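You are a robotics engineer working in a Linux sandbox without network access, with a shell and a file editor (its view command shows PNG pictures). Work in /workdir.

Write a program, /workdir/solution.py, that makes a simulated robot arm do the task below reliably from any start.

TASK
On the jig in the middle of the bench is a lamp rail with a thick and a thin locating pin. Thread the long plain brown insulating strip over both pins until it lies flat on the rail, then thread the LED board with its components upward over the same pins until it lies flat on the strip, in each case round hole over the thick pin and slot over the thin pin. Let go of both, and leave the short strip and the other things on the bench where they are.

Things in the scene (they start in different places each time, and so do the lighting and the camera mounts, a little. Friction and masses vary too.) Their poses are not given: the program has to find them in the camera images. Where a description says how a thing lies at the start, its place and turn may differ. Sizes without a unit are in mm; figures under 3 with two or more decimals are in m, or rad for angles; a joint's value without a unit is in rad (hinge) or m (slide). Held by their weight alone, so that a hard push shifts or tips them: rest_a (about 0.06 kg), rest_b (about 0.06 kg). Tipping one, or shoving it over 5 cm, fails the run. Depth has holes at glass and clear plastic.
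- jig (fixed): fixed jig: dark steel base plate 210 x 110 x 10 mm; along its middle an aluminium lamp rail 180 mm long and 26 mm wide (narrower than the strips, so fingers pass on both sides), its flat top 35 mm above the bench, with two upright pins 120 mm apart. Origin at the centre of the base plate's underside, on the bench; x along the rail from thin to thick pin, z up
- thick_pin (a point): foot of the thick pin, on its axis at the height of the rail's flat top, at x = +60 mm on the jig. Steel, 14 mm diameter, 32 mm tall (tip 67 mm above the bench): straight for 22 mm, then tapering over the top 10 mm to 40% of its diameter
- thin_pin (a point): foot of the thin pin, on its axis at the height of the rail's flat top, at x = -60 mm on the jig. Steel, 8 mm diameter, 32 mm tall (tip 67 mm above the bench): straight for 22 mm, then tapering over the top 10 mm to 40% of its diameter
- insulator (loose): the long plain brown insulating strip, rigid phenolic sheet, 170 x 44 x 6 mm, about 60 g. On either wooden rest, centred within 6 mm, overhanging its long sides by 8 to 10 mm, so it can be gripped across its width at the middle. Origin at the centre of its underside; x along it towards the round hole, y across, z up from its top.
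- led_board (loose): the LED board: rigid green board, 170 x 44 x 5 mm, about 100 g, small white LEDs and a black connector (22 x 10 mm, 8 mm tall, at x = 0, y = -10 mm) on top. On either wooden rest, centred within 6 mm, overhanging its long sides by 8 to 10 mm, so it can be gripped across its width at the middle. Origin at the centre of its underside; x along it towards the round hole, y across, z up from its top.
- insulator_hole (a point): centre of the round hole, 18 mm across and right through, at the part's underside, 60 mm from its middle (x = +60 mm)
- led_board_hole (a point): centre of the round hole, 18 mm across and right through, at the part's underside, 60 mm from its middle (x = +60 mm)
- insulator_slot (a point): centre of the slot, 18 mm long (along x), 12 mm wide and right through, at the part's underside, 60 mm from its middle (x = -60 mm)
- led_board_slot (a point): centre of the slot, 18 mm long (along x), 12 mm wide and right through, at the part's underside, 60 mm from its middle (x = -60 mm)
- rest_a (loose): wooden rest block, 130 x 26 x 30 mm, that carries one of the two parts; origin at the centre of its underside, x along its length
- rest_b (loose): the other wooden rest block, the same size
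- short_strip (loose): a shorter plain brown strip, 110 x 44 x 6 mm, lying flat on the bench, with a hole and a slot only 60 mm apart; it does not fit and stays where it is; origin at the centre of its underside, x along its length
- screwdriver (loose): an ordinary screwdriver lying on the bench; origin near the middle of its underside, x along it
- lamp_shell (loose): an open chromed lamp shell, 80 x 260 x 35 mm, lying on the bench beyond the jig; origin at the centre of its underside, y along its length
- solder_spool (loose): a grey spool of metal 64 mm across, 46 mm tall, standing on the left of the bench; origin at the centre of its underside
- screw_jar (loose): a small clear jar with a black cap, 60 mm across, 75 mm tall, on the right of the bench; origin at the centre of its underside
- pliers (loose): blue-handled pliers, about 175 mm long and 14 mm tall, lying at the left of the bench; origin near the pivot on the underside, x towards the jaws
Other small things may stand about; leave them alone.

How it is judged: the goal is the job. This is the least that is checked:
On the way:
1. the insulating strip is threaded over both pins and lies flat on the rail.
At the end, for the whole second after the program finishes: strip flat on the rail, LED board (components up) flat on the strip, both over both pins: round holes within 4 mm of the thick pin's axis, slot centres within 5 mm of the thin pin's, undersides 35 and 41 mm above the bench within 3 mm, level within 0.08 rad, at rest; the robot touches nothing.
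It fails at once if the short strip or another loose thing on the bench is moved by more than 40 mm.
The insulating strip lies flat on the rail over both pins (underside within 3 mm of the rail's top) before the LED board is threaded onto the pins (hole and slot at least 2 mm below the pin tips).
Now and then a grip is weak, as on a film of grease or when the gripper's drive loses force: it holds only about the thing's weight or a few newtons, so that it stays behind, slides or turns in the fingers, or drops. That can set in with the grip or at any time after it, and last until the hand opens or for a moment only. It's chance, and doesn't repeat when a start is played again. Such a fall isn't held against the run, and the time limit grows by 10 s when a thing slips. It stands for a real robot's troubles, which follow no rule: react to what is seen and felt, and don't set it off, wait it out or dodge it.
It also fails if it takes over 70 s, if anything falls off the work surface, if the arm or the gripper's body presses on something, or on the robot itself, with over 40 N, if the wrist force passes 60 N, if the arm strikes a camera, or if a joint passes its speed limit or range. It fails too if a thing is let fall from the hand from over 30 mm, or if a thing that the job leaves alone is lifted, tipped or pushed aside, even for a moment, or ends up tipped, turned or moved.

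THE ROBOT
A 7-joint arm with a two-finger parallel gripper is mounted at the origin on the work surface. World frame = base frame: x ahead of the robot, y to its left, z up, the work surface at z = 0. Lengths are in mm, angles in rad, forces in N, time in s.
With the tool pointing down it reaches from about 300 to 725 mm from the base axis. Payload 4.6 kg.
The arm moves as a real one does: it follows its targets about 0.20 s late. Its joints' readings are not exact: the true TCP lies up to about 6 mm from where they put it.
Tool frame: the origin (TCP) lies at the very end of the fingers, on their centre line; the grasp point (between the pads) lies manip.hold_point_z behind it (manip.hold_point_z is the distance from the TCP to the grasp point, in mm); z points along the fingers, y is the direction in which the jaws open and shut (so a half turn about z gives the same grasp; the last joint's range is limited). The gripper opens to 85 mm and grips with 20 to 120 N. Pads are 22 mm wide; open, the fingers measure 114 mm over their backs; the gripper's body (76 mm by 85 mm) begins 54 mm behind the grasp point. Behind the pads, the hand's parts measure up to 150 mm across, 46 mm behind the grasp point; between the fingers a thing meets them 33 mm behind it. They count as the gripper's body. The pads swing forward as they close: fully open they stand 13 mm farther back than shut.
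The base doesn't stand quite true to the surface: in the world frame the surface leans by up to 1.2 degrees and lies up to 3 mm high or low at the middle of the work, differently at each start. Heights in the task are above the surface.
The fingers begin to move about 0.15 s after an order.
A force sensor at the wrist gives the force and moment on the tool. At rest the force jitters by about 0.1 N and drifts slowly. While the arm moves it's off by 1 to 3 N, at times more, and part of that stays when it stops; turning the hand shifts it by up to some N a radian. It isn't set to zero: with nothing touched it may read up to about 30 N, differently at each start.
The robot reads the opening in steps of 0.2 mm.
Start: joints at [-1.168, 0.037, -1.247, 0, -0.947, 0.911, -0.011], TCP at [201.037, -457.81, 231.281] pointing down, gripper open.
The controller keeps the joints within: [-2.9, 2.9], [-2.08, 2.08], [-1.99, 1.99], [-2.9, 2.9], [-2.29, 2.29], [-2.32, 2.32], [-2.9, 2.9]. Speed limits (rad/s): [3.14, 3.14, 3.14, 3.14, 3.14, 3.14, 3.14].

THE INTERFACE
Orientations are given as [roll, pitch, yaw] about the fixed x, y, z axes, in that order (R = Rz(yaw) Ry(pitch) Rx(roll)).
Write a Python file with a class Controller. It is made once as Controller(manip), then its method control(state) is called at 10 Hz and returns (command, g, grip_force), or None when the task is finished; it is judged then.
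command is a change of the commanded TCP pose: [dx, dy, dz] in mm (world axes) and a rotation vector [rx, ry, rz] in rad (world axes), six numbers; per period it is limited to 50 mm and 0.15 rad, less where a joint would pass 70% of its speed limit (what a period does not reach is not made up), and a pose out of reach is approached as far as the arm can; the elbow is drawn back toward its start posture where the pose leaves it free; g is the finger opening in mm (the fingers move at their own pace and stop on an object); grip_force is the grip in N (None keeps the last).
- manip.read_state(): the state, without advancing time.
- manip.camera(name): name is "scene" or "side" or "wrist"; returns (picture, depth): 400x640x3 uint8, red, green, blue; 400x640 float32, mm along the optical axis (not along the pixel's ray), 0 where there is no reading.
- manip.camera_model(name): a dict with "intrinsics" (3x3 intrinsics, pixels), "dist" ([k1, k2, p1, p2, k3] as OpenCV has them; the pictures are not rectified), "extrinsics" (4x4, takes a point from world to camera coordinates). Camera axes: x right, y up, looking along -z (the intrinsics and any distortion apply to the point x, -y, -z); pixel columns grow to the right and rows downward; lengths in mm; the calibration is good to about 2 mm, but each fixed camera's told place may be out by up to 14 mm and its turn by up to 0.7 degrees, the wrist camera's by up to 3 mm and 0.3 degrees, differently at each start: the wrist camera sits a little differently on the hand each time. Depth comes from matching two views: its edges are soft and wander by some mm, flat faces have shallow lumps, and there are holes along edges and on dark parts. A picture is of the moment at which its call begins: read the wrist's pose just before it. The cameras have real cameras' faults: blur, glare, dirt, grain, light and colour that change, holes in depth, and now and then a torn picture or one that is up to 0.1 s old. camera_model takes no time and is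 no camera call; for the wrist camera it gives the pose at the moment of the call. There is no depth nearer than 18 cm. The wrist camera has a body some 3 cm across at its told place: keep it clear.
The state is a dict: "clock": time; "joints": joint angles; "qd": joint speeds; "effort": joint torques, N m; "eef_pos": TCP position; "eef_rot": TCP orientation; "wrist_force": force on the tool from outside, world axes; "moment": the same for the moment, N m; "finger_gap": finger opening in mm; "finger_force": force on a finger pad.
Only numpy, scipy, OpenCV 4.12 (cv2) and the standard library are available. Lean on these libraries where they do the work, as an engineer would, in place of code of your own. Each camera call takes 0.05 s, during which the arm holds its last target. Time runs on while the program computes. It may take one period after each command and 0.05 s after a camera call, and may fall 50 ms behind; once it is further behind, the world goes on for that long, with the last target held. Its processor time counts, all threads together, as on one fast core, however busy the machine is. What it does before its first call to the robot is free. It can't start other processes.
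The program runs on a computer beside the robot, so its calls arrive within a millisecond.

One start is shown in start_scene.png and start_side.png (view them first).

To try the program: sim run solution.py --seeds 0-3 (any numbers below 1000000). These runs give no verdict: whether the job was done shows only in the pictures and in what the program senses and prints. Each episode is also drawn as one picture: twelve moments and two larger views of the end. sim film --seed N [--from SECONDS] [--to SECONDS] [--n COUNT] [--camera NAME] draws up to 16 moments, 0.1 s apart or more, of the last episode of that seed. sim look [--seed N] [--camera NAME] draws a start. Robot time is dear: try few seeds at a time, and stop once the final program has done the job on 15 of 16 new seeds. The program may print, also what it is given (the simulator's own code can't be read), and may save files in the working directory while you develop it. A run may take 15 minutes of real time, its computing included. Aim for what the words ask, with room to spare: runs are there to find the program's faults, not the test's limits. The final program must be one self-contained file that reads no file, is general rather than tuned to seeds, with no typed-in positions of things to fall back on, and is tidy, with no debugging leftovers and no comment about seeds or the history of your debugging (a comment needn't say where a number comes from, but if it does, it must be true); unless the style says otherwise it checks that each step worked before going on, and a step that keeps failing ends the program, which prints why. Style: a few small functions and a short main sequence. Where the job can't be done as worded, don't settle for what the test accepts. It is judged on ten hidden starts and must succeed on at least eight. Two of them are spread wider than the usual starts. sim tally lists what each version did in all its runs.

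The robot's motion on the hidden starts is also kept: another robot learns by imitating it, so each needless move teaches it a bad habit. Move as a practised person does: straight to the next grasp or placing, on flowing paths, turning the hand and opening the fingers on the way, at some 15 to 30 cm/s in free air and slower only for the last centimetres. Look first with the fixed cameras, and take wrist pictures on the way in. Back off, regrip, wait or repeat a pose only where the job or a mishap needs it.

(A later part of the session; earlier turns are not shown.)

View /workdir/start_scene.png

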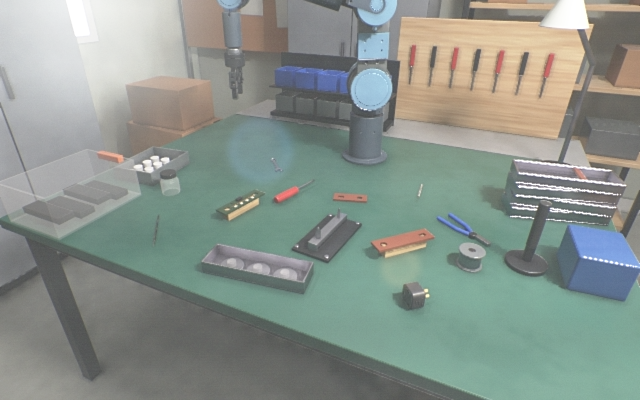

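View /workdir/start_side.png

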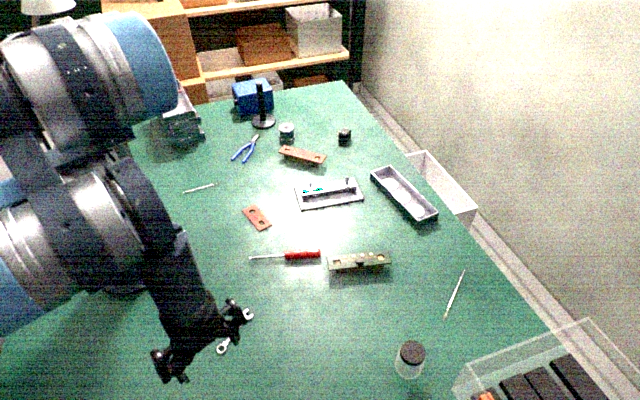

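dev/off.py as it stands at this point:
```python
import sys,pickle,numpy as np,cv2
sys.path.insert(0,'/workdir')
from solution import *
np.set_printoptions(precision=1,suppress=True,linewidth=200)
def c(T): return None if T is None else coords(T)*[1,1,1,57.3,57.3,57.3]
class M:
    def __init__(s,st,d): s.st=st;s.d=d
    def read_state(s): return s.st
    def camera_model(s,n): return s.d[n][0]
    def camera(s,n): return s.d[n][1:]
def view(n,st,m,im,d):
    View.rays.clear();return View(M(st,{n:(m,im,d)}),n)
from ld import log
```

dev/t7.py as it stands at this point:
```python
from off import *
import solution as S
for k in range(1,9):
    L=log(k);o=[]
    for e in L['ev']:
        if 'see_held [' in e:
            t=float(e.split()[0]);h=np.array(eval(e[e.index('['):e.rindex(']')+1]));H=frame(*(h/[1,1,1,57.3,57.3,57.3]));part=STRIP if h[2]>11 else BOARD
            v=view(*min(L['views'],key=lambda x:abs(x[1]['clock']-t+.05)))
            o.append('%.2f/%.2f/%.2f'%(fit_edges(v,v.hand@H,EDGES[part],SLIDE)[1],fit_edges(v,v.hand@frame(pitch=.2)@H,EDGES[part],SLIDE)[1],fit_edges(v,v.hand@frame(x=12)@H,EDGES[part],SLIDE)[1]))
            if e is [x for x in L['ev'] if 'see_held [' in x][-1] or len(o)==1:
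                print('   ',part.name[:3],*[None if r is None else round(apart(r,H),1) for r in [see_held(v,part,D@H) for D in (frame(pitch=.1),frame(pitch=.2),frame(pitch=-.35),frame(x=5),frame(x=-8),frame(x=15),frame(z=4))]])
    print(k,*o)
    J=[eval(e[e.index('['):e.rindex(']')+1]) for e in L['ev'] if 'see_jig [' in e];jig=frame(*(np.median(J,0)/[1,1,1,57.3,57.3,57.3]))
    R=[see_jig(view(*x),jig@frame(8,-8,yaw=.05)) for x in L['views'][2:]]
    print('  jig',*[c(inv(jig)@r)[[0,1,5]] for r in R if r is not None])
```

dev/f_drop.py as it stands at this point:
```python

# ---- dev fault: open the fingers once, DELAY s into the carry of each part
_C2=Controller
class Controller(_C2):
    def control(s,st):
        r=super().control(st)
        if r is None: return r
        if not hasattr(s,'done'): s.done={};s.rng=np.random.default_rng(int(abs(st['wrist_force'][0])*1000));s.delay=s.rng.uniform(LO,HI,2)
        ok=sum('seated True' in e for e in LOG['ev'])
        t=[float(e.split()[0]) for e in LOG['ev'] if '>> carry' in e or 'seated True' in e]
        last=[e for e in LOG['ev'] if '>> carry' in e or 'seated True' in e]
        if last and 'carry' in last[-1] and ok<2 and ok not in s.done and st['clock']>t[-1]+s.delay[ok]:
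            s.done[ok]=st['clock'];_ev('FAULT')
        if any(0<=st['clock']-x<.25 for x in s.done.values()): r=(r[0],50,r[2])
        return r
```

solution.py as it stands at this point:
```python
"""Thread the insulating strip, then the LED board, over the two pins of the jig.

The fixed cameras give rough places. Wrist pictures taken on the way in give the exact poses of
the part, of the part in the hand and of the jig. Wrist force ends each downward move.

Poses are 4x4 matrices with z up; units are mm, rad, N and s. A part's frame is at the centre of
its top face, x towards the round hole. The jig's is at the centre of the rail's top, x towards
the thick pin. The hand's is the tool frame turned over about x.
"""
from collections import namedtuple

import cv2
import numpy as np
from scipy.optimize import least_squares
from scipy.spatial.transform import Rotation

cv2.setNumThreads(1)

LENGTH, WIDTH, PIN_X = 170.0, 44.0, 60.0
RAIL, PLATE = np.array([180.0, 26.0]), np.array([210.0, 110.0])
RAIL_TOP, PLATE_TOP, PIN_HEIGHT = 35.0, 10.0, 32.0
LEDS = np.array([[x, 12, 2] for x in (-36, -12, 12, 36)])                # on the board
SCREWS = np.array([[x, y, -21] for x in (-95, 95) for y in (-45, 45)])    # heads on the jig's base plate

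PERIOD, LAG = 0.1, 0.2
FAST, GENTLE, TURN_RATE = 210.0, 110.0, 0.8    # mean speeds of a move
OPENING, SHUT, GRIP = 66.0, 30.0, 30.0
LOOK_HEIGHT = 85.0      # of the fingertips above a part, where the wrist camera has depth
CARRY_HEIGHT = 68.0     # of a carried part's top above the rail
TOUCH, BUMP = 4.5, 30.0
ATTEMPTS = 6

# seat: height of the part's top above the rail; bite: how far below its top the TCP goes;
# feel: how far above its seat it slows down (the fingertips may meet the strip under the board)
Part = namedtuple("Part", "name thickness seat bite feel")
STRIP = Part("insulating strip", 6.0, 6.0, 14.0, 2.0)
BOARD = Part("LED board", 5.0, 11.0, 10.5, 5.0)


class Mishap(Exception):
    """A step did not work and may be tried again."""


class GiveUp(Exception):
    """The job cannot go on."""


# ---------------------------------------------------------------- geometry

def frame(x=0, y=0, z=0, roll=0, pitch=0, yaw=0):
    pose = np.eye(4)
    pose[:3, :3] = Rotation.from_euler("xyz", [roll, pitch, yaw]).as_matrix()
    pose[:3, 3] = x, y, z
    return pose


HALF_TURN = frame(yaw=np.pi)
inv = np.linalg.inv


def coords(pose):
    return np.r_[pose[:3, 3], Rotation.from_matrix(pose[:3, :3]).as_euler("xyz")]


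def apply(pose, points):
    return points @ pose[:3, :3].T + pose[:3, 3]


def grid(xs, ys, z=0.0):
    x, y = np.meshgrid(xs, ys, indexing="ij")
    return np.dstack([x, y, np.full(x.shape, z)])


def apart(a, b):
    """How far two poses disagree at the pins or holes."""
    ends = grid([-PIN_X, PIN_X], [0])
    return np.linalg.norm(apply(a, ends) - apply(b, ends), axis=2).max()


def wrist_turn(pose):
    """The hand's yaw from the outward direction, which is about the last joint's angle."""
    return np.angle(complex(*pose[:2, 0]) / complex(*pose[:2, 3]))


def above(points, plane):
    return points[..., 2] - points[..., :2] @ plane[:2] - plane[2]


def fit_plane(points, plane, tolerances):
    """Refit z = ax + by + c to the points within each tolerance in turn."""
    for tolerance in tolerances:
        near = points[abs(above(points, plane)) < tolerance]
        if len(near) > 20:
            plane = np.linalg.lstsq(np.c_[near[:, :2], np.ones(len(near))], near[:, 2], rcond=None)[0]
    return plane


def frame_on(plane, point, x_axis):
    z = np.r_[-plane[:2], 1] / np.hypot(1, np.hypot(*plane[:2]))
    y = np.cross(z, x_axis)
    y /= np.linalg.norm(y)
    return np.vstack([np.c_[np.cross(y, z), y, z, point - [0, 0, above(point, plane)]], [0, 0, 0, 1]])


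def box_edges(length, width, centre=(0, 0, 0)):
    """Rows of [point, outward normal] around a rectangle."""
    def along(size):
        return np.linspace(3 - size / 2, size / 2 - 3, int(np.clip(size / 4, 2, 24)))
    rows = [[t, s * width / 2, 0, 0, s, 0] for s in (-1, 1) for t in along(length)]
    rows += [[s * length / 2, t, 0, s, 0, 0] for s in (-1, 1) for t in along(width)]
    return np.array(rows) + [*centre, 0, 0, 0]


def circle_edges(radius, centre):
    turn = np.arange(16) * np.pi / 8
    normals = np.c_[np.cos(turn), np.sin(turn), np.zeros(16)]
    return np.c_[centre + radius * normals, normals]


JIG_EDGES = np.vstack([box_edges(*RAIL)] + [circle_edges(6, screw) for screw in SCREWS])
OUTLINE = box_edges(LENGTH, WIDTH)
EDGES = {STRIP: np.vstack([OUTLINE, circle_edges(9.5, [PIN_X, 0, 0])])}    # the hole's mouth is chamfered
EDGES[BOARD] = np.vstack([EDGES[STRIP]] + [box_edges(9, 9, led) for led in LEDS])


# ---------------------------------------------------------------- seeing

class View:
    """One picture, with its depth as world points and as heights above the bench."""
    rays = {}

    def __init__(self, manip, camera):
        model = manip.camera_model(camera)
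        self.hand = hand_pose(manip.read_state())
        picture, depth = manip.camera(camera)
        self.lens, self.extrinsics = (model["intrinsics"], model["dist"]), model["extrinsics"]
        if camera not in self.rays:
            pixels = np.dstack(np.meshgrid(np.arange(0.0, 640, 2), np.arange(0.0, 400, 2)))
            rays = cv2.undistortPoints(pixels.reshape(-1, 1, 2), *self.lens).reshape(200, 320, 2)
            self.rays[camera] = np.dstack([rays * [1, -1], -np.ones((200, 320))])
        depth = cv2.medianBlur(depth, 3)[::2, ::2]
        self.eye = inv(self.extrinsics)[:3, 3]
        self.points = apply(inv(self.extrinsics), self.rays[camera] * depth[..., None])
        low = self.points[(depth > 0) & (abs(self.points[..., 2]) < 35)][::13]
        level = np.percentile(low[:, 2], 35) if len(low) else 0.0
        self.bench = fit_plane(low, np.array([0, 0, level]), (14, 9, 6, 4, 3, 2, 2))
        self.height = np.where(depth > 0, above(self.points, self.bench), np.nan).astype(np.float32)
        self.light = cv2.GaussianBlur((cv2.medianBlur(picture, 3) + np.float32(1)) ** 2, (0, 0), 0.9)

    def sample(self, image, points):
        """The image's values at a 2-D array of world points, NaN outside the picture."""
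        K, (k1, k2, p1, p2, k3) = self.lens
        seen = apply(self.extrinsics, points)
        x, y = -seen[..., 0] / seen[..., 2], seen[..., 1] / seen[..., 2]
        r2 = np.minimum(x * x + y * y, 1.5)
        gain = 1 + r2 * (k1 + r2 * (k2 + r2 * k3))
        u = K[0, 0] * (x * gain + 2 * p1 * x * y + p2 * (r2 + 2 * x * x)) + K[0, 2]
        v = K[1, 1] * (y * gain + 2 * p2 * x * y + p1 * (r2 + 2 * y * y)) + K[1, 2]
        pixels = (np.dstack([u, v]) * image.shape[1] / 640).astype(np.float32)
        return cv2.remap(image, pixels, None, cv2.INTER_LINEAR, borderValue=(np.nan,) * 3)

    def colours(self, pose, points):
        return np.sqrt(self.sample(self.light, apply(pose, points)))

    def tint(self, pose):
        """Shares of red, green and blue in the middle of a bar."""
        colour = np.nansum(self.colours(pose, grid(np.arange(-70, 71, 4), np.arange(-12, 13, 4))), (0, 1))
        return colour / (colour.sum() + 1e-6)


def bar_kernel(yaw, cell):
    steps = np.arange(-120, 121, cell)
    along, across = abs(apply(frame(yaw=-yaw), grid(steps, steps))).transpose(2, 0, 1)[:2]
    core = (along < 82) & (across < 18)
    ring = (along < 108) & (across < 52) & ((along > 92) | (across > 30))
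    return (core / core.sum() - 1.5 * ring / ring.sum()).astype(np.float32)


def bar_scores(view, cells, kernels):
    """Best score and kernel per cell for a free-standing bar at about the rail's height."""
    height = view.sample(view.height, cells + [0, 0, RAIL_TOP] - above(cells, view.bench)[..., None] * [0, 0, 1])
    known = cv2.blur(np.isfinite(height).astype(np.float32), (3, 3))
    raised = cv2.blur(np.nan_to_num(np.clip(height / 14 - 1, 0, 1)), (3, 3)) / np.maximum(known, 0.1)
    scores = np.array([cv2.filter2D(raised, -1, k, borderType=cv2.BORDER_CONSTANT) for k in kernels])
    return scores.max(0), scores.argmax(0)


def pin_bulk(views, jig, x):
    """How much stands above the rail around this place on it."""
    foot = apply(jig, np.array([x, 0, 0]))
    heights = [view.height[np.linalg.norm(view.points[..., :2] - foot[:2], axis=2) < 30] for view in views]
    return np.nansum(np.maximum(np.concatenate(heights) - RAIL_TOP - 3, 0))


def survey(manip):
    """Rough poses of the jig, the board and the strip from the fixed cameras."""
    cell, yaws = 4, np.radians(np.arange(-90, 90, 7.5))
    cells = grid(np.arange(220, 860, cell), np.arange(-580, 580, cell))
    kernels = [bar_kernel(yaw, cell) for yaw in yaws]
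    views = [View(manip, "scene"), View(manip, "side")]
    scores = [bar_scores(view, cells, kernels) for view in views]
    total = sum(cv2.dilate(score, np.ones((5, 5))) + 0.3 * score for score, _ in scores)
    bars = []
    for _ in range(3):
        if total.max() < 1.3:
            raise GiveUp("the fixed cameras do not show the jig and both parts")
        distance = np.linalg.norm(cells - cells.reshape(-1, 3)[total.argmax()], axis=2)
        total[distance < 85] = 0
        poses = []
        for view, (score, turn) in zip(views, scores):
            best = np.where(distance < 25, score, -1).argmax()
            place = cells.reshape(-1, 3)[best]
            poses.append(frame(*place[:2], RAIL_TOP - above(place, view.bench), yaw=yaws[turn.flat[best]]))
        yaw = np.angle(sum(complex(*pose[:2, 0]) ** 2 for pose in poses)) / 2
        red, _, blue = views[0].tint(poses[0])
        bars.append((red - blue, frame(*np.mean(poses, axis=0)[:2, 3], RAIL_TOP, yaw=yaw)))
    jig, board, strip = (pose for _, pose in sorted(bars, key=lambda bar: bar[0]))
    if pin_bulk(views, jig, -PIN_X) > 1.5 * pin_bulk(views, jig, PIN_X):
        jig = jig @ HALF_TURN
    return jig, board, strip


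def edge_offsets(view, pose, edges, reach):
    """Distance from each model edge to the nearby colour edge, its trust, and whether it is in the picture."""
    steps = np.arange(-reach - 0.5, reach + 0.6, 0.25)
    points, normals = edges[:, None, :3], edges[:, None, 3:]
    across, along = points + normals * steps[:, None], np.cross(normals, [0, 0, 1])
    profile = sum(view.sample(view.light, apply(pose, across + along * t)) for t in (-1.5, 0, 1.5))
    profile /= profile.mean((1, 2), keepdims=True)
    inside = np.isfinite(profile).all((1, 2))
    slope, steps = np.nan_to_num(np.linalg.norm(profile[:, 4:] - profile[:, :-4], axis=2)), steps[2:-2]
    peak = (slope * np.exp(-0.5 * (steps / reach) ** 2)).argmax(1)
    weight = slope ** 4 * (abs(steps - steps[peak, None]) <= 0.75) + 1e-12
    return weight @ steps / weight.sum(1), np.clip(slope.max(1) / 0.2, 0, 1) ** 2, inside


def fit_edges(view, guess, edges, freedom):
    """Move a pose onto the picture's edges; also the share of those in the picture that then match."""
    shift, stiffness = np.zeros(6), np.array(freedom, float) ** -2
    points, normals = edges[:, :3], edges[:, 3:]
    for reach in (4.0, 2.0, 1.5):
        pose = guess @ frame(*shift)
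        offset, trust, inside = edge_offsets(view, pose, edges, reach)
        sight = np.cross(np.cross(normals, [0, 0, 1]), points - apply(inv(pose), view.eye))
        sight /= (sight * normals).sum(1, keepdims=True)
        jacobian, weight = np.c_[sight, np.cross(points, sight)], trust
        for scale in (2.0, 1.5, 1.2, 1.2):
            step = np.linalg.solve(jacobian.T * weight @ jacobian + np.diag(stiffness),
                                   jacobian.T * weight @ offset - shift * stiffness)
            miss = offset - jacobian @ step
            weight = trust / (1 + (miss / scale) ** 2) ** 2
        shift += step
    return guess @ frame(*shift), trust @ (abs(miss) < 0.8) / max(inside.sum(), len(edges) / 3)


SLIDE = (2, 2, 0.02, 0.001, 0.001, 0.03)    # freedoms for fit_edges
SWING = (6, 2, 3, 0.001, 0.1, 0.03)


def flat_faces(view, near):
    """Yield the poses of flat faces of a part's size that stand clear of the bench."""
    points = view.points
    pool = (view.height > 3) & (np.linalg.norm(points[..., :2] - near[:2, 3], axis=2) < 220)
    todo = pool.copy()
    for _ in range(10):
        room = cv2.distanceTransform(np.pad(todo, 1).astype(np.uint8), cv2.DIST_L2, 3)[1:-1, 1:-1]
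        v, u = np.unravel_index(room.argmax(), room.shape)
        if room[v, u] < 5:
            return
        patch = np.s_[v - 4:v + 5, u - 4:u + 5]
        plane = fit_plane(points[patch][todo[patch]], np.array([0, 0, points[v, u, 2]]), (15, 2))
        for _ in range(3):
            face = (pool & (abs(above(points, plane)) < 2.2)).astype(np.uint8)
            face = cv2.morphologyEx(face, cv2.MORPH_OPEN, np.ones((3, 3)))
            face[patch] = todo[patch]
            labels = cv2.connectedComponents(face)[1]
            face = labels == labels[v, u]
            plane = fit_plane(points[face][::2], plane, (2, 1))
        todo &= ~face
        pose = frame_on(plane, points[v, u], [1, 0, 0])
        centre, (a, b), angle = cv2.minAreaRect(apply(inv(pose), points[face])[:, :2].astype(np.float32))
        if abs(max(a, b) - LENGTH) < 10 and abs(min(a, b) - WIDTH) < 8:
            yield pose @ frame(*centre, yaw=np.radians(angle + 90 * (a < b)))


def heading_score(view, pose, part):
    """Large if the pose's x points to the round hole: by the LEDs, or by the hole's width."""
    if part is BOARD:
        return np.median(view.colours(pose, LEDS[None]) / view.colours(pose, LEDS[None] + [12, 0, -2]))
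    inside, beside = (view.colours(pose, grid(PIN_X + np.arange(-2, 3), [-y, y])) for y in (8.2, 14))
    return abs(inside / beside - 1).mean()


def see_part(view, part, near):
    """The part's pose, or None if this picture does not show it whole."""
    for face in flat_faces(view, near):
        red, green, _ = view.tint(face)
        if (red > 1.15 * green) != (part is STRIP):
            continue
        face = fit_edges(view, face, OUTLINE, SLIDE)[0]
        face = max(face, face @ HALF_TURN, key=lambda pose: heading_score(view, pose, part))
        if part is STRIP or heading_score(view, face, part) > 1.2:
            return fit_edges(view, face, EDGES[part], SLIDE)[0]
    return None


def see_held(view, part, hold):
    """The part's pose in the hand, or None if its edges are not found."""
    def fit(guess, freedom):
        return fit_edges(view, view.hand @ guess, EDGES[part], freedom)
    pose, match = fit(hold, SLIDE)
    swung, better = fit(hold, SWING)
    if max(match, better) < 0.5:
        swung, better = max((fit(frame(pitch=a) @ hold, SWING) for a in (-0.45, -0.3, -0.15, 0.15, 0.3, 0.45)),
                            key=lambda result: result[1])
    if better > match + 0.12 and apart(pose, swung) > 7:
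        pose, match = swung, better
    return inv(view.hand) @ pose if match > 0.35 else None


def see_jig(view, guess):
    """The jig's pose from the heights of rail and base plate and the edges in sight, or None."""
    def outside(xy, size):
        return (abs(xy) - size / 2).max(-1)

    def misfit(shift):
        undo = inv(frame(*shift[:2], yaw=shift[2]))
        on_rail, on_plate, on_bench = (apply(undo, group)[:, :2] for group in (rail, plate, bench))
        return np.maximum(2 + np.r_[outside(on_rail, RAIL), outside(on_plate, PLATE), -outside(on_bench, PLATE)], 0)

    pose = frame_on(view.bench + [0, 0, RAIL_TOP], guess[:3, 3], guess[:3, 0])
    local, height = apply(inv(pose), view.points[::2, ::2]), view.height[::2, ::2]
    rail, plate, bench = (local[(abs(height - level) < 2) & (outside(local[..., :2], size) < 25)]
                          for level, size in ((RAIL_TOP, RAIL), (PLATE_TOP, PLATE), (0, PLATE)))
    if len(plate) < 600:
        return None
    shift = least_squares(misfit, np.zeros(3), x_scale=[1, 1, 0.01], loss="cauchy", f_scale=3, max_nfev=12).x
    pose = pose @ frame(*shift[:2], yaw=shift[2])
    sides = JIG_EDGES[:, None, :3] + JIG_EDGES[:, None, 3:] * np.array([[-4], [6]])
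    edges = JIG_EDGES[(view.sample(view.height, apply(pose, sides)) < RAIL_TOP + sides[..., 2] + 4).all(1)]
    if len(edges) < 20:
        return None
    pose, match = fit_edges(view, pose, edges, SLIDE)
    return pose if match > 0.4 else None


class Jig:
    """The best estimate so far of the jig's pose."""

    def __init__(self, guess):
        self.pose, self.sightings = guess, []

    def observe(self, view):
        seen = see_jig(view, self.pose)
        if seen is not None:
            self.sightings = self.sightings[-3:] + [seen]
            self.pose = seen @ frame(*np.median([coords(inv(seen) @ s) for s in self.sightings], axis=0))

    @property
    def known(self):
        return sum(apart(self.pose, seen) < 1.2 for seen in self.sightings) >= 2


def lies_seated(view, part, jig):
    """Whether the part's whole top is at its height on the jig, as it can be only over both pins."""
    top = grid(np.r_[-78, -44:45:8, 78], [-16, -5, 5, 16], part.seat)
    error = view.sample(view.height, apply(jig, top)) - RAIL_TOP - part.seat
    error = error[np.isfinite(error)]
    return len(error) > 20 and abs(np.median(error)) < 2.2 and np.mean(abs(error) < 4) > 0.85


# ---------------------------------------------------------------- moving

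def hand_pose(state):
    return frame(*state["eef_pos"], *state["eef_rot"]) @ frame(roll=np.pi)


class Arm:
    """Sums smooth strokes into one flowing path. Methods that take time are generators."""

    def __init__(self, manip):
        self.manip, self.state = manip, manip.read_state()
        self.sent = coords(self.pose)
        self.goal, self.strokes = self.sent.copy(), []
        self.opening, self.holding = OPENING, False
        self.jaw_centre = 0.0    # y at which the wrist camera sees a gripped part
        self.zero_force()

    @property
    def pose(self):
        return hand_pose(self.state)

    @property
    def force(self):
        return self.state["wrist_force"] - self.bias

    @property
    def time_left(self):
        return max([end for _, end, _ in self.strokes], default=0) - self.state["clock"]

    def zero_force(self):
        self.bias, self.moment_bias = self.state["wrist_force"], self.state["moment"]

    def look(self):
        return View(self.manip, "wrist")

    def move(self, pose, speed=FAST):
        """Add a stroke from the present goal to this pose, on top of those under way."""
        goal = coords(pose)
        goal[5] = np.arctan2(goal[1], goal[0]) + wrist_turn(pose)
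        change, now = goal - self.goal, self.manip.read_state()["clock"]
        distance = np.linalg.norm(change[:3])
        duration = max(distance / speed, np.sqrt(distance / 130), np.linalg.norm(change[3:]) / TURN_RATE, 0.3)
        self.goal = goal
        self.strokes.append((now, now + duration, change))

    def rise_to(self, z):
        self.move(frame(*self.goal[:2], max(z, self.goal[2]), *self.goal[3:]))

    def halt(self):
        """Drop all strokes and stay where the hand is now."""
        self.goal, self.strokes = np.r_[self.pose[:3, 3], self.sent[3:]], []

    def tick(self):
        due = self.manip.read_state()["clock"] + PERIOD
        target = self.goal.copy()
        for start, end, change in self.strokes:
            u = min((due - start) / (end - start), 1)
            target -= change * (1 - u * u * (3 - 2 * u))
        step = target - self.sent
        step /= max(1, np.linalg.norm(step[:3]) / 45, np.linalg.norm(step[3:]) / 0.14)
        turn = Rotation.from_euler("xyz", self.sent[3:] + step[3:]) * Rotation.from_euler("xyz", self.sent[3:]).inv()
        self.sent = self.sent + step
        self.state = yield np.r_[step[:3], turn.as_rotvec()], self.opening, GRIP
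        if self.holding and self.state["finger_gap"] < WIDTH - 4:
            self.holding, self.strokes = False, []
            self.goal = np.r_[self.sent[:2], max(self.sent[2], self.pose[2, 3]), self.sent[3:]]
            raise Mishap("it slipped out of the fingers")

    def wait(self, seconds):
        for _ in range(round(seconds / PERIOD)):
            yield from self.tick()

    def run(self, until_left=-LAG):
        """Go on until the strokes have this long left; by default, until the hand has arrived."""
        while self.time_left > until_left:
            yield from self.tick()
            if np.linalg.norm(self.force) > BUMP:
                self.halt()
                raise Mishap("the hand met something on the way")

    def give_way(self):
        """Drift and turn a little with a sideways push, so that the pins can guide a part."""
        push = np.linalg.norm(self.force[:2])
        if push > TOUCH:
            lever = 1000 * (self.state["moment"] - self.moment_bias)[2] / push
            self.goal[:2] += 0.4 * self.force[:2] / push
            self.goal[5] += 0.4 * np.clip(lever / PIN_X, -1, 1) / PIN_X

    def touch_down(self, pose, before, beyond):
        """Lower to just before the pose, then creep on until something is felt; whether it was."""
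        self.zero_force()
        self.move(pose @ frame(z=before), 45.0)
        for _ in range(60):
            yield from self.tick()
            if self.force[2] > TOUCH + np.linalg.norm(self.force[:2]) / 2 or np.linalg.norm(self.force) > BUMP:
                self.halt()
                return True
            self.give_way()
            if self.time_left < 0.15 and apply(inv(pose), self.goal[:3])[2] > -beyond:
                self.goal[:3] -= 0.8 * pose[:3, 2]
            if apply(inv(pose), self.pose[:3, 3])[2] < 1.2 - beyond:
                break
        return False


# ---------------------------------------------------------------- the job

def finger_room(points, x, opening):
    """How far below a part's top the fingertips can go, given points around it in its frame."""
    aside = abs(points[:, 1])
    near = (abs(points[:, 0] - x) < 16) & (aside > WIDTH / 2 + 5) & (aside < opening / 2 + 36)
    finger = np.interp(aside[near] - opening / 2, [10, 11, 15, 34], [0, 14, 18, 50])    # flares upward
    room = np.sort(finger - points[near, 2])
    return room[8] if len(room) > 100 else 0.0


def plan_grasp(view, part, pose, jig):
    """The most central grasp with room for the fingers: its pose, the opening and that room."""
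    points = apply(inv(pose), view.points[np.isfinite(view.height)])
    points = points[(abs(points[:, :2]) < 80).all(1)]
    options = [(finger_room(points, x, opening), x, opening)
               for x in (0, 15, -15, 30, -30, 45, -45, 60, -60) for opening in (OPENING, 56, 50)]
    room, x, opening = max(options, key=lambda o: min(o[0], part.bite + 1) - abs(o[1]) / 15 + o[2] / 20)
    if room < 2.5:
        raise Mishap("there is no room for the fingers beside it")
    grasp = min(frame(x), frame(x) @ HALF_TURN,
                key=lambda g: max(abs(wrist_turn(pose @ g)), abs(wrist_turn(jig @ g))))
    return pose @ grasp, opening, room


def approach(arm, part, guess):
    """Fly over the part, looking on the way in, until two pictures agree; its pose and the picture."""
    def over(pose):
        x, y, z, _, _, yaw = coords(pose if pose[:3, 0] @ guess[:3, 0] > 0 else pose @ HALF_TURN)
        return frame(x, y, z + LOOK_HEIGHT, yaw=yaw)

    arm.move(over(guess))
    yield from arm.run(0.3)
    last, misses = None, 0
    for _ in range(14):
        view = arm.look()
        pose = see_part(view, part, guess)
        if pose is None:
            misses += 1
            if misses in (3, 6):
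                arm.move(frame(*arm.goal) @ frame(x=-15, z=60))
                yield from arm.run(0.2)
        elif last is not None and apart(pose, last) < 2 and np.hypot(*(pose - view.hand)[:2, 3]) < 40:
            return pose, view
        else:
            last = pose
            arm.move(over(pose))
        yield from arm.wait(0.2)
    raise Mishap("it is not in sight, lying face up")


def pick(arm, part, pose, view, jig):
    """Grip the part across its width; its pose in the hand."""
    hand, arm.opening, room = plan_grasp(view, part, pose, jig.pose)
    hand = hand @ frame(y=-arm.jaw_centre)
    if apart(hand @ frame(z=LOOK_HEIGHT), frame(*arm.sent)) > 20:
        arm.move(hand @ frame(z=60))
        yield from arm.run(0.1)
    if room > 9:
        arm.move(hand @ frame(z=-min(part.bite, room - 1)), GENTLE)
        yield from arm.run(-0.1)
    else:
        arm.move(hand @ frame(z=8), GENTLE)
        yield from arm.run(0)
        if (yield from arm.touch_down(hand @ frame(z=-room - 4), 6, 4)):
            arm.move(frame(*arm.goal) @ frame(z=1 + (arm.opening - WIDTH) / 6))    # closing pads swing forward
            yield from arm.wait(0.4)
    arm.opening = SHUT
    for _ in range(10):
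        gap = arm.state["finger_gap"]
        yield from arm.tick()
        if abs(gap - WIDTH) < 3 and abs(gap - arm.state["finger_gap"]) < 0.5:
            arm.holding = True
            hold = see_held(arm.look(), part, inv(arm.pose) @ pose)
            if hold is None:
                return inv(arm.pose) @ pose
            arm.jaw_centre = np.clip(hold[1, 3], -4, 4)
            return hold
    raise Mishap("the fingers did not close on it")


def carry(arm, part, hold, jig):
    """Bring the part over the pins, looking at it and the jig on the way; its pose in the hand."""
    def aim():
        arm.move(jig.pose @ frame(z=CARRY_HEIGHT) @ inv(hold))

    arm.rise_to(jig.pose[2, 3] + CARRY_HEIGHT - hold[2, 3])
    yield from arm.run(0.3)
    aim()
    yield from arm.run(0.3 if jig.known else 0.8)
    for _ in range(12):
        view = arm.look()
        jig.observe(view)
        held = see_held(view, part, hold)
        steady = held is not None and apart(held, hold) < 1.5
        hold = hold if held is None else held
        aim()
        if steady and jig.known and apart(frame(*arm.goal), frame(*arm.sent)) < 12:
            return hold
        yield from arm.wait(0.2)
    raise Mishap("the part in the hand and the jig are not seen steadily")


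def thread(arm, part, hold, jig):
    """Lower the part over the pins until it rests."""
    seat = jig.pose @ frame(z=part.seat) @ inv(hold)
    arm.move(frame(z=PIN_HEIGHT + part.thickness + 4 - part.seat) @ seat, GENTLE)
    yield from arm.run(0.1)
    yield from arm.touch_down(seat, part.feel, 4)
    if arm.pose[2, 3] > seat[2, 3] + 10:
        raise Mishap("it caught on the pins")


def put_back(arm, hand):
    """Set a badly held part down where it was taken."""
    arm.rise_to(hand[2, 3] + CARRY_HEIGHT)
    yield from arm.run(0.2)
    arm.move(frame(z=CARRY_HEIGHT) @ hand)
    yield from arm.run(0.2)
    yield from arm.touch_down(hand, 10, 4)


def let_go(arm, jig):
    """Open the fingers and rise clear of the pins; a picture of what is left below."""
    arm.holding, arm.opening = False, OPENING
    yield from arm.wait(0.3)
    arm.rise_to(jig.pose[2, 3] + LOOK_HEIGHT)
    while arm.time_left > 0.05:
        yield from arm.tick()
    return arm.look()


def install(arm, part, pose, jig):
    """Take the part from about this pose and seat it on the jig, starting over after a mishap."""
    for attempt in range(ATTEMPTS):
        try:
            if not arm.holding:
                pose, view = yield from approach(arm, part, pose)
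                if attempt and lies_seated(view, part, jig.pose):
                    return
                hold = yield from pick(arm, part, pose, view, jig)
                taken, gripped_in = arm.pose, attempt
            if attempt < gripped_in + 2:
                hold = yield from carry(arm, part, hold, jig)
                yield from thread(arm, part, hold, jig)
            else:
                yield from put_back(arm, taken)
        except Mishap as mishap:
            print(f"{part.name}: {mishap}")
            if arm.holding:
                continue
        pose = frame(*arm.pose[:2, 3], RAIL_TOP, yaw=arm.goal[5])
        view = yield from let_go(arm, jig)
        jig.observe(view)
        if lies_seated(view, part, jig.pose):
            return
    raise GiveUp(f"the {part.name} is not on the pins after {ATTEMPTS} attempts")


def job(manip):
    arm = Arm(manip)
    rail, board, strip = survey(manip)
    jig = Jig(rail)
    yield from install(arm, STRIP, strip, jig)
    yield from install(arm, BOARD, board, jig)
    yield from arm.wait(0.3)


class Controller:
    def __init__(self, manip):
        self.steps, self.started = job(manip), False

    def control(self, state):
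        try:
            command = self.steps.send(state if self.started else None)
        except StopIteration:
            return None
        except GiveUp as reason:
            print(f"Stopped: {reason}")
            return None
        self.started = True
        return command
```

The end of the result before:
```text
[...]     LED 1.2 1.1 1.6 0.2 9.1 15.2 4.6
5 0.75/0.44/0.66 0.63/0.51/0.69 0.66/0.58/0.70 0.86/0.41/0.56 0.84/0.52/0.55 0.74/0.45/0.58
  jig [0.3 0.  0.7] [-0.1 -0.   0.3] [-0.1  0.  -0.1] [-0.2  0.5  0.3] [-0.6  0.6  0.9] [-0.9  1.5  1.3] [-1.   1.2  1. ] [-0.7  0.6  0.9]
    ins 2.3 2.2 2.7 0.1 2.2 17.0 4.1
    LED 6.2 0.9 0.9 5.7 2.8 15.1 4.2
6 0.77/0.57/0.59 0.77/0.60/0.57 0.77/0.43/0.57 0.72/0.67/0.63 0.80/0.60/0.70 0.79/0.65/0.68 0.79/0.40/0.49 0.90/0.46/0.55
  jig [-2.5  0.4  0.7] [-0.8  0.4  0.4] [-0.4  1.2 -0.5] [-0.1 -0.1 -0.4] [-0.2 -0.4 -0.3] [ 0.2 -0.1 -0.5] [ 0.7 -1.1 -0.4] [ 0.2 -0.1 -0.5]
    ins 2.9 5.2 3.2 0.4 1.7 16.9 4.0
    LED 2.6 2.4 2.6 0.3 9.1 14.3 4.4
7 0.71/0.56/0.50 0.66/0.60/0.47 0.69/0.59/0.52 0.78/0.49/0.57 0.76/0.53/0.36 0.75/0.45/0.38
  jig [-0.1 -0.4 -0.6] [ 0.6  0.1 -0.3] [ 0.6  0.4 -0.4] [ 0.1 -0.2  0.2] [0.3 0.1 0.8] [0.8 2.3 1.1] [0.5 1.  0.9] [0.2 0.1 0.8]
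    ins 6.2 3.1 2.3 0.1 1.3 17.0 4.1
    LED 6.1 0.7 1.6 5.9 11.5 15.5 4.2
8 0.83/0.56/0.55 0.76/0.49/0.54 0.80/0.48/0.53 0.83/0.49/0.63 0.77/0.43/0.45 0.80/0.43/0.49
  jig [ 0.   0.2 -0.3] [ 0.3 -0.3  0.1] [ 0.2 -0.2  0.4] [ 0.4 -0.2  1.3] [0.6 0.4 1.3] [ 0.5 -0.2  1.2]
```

```bash
cd /workdir; python3 - <<'E'
s=open('solution.py').read()
def rep(a,b):
    global s
    assert s.count(a)==1,a
    s=s.replace(a,b)
rep('''    return guess @ frame(*shift), trust @ (abs(miss) < 0.8) / max(inside.sum(), len(edges) / 3)
''','''    return guess @ frame(*shift), np.where(inside, trust * (abs(miss) < 0.8), np.nan)
''')
rep("also the share of those in the picture that then match","also how well each then matches (NaN: out of the picture)")
rep("return pose if match > 0.4 else None","return pose if np.nansum(match) > 0.4 * len(match) else None")
a=s.index('    def fit(guess, freedom):');b=s.index('def see_jig')
s=s[:a]+'''    edges = EDGES[part]
    sides = abs(edges[:, 1]) == WIDTH / 2

    def fit(guess, freedom):
        pose, match = fit_edges(view, view.hand @ guess, edges, freedom)
        shares = [np.nansum(m) / max(np.isfinite(m).sum(), 8) for m in (match[sides], match[~sides])]
        return shares[0] * shares[1], inv(view.hand) @ pose

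    score, pose = fit(hold, SLIDE)
    if score < 0.45:
        slipped = [fit(frame(x=x, pitch=pitch) @ hold, SWING)
                   for x in (-18, -9, 0, 9, 18) for pitch in np.arange(-0.48, 0.5, 0.12)]
        score, pose = max([(score + 0.15, pose)] + slipped, key=lambda found: found[0])
    return pose if score > 0.35 else None


'''+s[b:]
a=s.index('class Jig:');b=s.index('def lies_seated')
s=s[:a]+'''class Jig:
    """The jig's pose, averaged over the recent sightings that agree; those from right above count most."""

    def __init__(self, guess):
        self.pose, self.known, self.sightings = guess, False, []

    def observe(self, view):
        seen = see_jig(view, self.pose)
        if seen is None:
            return
        aside = np.hypot(*(seen - view.hand)[:2, 3])
        self.sightings = [(seen, 1 / (1 + (aside / 40) ** 2))] + self.sightings[:4]
        groups = [[s for s in self.sightings if apart(s[0], pose) < 2.5] for pose, _ in self.sightings]
        poses, weights = zip(*max(groups, key=len))
        self.pose = seen @ frame(*np.average([coords(inv(seen) @ p) for p in poses], 0, weights))
        self.known = len(poses) > 1


'''+s[b:]
a=s.index('def thread(');b=s.index('def put_back')
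s=s[:a]+'''def thread(arm, part, hold, jig):
    """Lower the part over the pins until it rests, with a last look on the way down."""
    arm.move(jig.pose @ frame(z=PIN_HEIGHT + part.thickness + 6) @ inv(hold), GENTLE)
    yield from arm.wait(0.3)
    view = arm.look()
    jig.observe(view)
    held = see_held(view, part, hold)
    if held is None or apart(held, hold) > 3:
        raise Mishap("it moved in the fingers")
    seat = jig.pose @ frame(z=part.seat) @ inv(held)
    yield from arm.touch_down(seat, part.feel, 4)
    if arm.pose[2, 3] > seat[2, 3] + 10:
        raise Mishap("it caught on the pins")


'''+s[b:]
open('solution.py','w').write(s)
E
cd dev; cat > t7.py <<'E'
from off import *
import time
for k in range(0,12):
    L=log(k);o=[]
    for e in L['ev']:
        if 'see_held [' in e:
            t=float(e.split()[0]);h=np.array(eval(e[e.index('['):e.rindex(']')+1]));H=frame(*(h/[1,1,1,57.3,57.3,57.3]))
            v=view(*min(L['views'],key=lambda x:abs(x[1]['clock']-t+.05)));part=BOARD if any('seated True' in x and float(x.split()[0])<t for x in L['ev']) else STRIP
            m=fit_edges(v,v.hand@H,EDGES[part],SLIDE)[1];sd=abs(EDGES[part][:,1])==22
            o.append('%.2f*%.2f'%(np.nanmean(m[sd]),np.nanmean(m[~sd])))
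            if e is [x for x in L['ev'] if 'see_held [' in x][-1] or len(o)==1:
                t=time.time();print('   ',part.name[:3],*[None if r is None else c(inv(H)@r)[[0,2,4]] for r in [see_held(v,part,D@H) for D in (frame(pitch=.1),frame(pitch=.2),frame(pitch=-.35),frame(x=6),frame(x=-8),frame(x=15),frame(z=4))]],'%.2f'%(time.time()-t))
    print(k,*o)
E
python3 t7.py
```

```text
    ins [-2.   3.6  1.2] [-1.9  2.6 -0.7] [0.1 2.2 0.8] [ 0.1  0.  -0. ] [-1.7 -0.  -0. ] [0.9 3.1 2.1] [-0.5  4.   0. ] 0.41
    LED [-0.3 -0.6 -1.1] [-0.5 -0.2 -3.7] [-0.2 -0.7 -0.7] [ 0.6  0.  -0. ] [-0.2 -0.7 -0.5] [ 0.6 -0.2 -1.7] [-0.4  0.8 -3.9] 0.71
0 0.75*0.85 0.80*0.81 0.81*0.81 0.74*0.81 0.69*0.69 0.82*0.75
    ins [ 0.1 -0.8 -2.9] [-0.9  0.3 -1. ] [ 0.1 -0.3 -2.5] [ 0.2  0.  -0. ] [ 0.1 -1.2 -3.6] [-0.2 -0.4 -1.8] [0.1 4.  0. ] 0.50
    LED [ 0.3  1.  -0.7] [ 0.4  1.  -0.4] [ 0.3  1.  -0.6] [ 1.3  0.  -0. ] [ 0.5  1.1 -0.4] [ 0.3  1.1 -0.9] [-0.3  1.2 -1.8] 0.72
1 0.82*0.89 0.79*0.81 0.79*0.78 0.71*0.81 0.79*0.67 0.73*0.74 0.70*0.92
    ins [-0.1 -1.5 -4.7] [ 0.2 -0.6 -3.5] [-0.2 -1.7 -4.8] [ 0.2  0.  -0. ] [-2. -0. -0.] [-0.2 -0.5 -3.6] [0.1 4.  0. ] 0.42
    LED [-0.1  0.8 -1.5] [-0.4  0.6 -2.1] [ 0.1  0.8 -1.3] [0.8 0.  0. ] [0.2 1.2 0.8] [ 0.2  0.7 -0.8] [ 1.6  4.  -0. ] 0.61
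2 0.74*0.89 0.71*0.78 0.79*0.81 0.84*0.70 0.79*0.75 0.77*0.92
    ins [-0.   0.6 -0.7] [-0.7  2.5  2. ] [-0.   0.6 -1.1] [ 0.1  0.  -0. ] [-1.1  0.  -0. ] [-0.   1.  -1.2] [-0.  4.  0.] 0.41
    LED [ 0.   1.4 -4. ] [-0.   0.2 -0.6] [-0.   0.2 -0.7] [-0.   0.1 -0.6] [-0.   0.2 -0.7] [-0.   0.2 -0.7] [ 0.1  0.4 -0.6] 0.81
3 0.87*0.89 0.89*0.89 0.84*0.89 0.92*0.85 0.70*0.86 0.88*0.78
    ins [-0.3  1.2 -1. ] [ 0.1 -0.3 -3.3] [ 0.1  0.3 -2.8] [ 0.1  0.  -0. ] [-0.7  1.2 -1.2] [-0.2  2.3  0.6] [-0.  4.  0.] 0.50
    LED [ 0.2  0.8 -0.7] [ 0.2  0.8 -0.8] [ 0.2  0.8 -0.7] [ 0.2  0.8 -0.8] [ 0.2  0.7 -0.7] [ 0.2  0.9 -0.8] [ 0.1  0.9 -0.3] 0.82
4 0.76*0.85 0.78*0.74 0.76*0.74 0.61*0.81 0.82*0.85 0.84*0.89 0.76*0.89 0.82*0.92 0.82*0.97
    ins [-0.5  1.4  0.2] [-0.6  1.5  0.1] [-0.1  1.  -1.8] [ 0.7  0.  -0. ] [-0.1  1.4  0.1] [-0.3  0.6 -1.7] [-0.2  4.   0. ] 0.50
    LED [ 0.2  0.8 -0.9] [ 0.1  0.8 -1.2] [ 0.2  0.7 -0.8] [0.4 0.1 0.4] [0.3 0.3 0.7] [ 0.4 -0.2  0.3] [ 2.2  4.  -0. ] 0.70
5 0.83*0.63 0.79*0.41 0.84*0.41 0.84*0.89 0.80*0.86 0.67*0.78
    ins [ 0.1 -0.3 -2.9] [-0.6 -0.  -2. ] [-1.2 -0.2 -2.3] [ 0.4  0.  -0. ] [-0.4  0.  -2.4] [ 0.1  1.8 -0.6] [0. 4. 0.] 0.51
    LED [ 0.2  0.3 -0.5] [ 0.2  0.3 -0.5] [ 0.2  0.3 -0.5] [ 0.3  0.2 -0.3] [-0.1 -0.  -1.7] [-0.   0.1 -1.7] [ 0.2  0.5 -0.5] 0.83
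6 0.79*0.74 0.82*0.70 0.76*0.78 0.84*0.56 0.87*0.70 0.87*0.67 0.83*0.76 0.83*0.95
    ins [-1.2  1.4 -1.5] [-0.   2.1 -0.8] [ 0.3  0.9 -2.1] [ 0.1  0.  -0. ] [-1.4 -0.  -0. ] [-0.1  1.6 -0.6] [0. 4. 0.] 0.41
    LED [-0.1  1.3 -1.9] [-0.4  0.8 -2.9] [ 0.2  1.4 -1.5] [ 2.3  0.  -0. ] [ 0.9  1.6 -0.3] [ 0.4  1.6 -1.2] [ 1.6  4.  -0. ] 0.59
7 0.50*1.00 0.45*0.96 0.50*0.96 0.68*0.93 0.55*0.90 0.75*0.75
    ins [0.5 0.1 5.7] [-0.4  1.9 -0.9] [-0.7  1.8 -1.1] [ 0.2  0.  -0. ] [-1.2 -0.  -0. ] [-0.3  2.2 -2.5] [-0.2  4.   0. ] 0.30
    LED [ 0.1  0.1 -0.5] [ 0.1  0.1 -0.5] [-0.1  0.3 -1.3] [ 0.  -0.2  0.1] [ 0.2  0.2 -0.5] [-0.   0.2 -1.1] [-0.2  0.7 -2.4] 0.81
8 0.79*0.89 0.66*0.89 0.71*0.93 0.81*0.85 0.76*0.77 0.80*0.80
    ins [ 0.8 -0.   5.7] [-0.   0.9 -1.6] [-0.   0.8 -1.9] [ 0.5  0.  -0. ] [-0.   1.  -1.5] [ 0.2  0.5 -1.1] [-0.1  4.   0. ] 0.40
    LED [0.5 0.1 5.7] [ 0.2  0.6 -0.6] [ 0.   0.8 -1.5] [ 0.3  0.5 -0.5] [ 0.1  0.6 -1.1] [ 0.4  0.3 -0.7] [ 0.2  0.8 -0.9] 0.71
9 0.76*0.93 0.63*1.00 0.62*0.93 0.79*0.44 0.87*0.80 0.82*0.93
    ins [ 0.1  0.7 -1.8] [-0.1  1.9 -0.1] [-0.   0.3 -2.6] [ 0.2  0.  -0. ] [-0.4  1.1 -1.7] [ 0.1  1.1 -1.1] [0. 4. 0.] 0.50
    LED [ 0.2  0.9 -0.9] [ 0.3  0.8 -0.5] [ 0.2  0.8 -0.7] [ 0.5  0.6 -0.5] [ 0.3  0.9 -0.5] [ 0.5  0.5 -0.5] [1. 4. 0.] 0.72
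10 0.82*0.78 0.76*0.81 0.89*0.81 0.92*0.63 0.82*0.83 0.74*0.90
    ins [-0.9  0.4 -0.2] [-1.   0.2 -0.4] [-0.9  0.4 -0.1] [ 0.1  0.  -0. ] [-1.9  0.  -0. ] [ 0.2 -0.9 -2.2] [-0.1  4.   0. ] 0.41
    LED [-0.1 -0.1 -0.3] [-0.1 -0.1 -0.7] [-0.2 -0.1 -0.9] [-0.1 -0.2 -0.3] [-0.1 -0.1 -0.4] [-0.1  0.  -0.6] [ 2.4  4.  -0. ] 0.70
11 0.82*0.63 0.70*0.63 0.69*0.63 0.80*0.63 0.84*0.88 0.79*0.86
```

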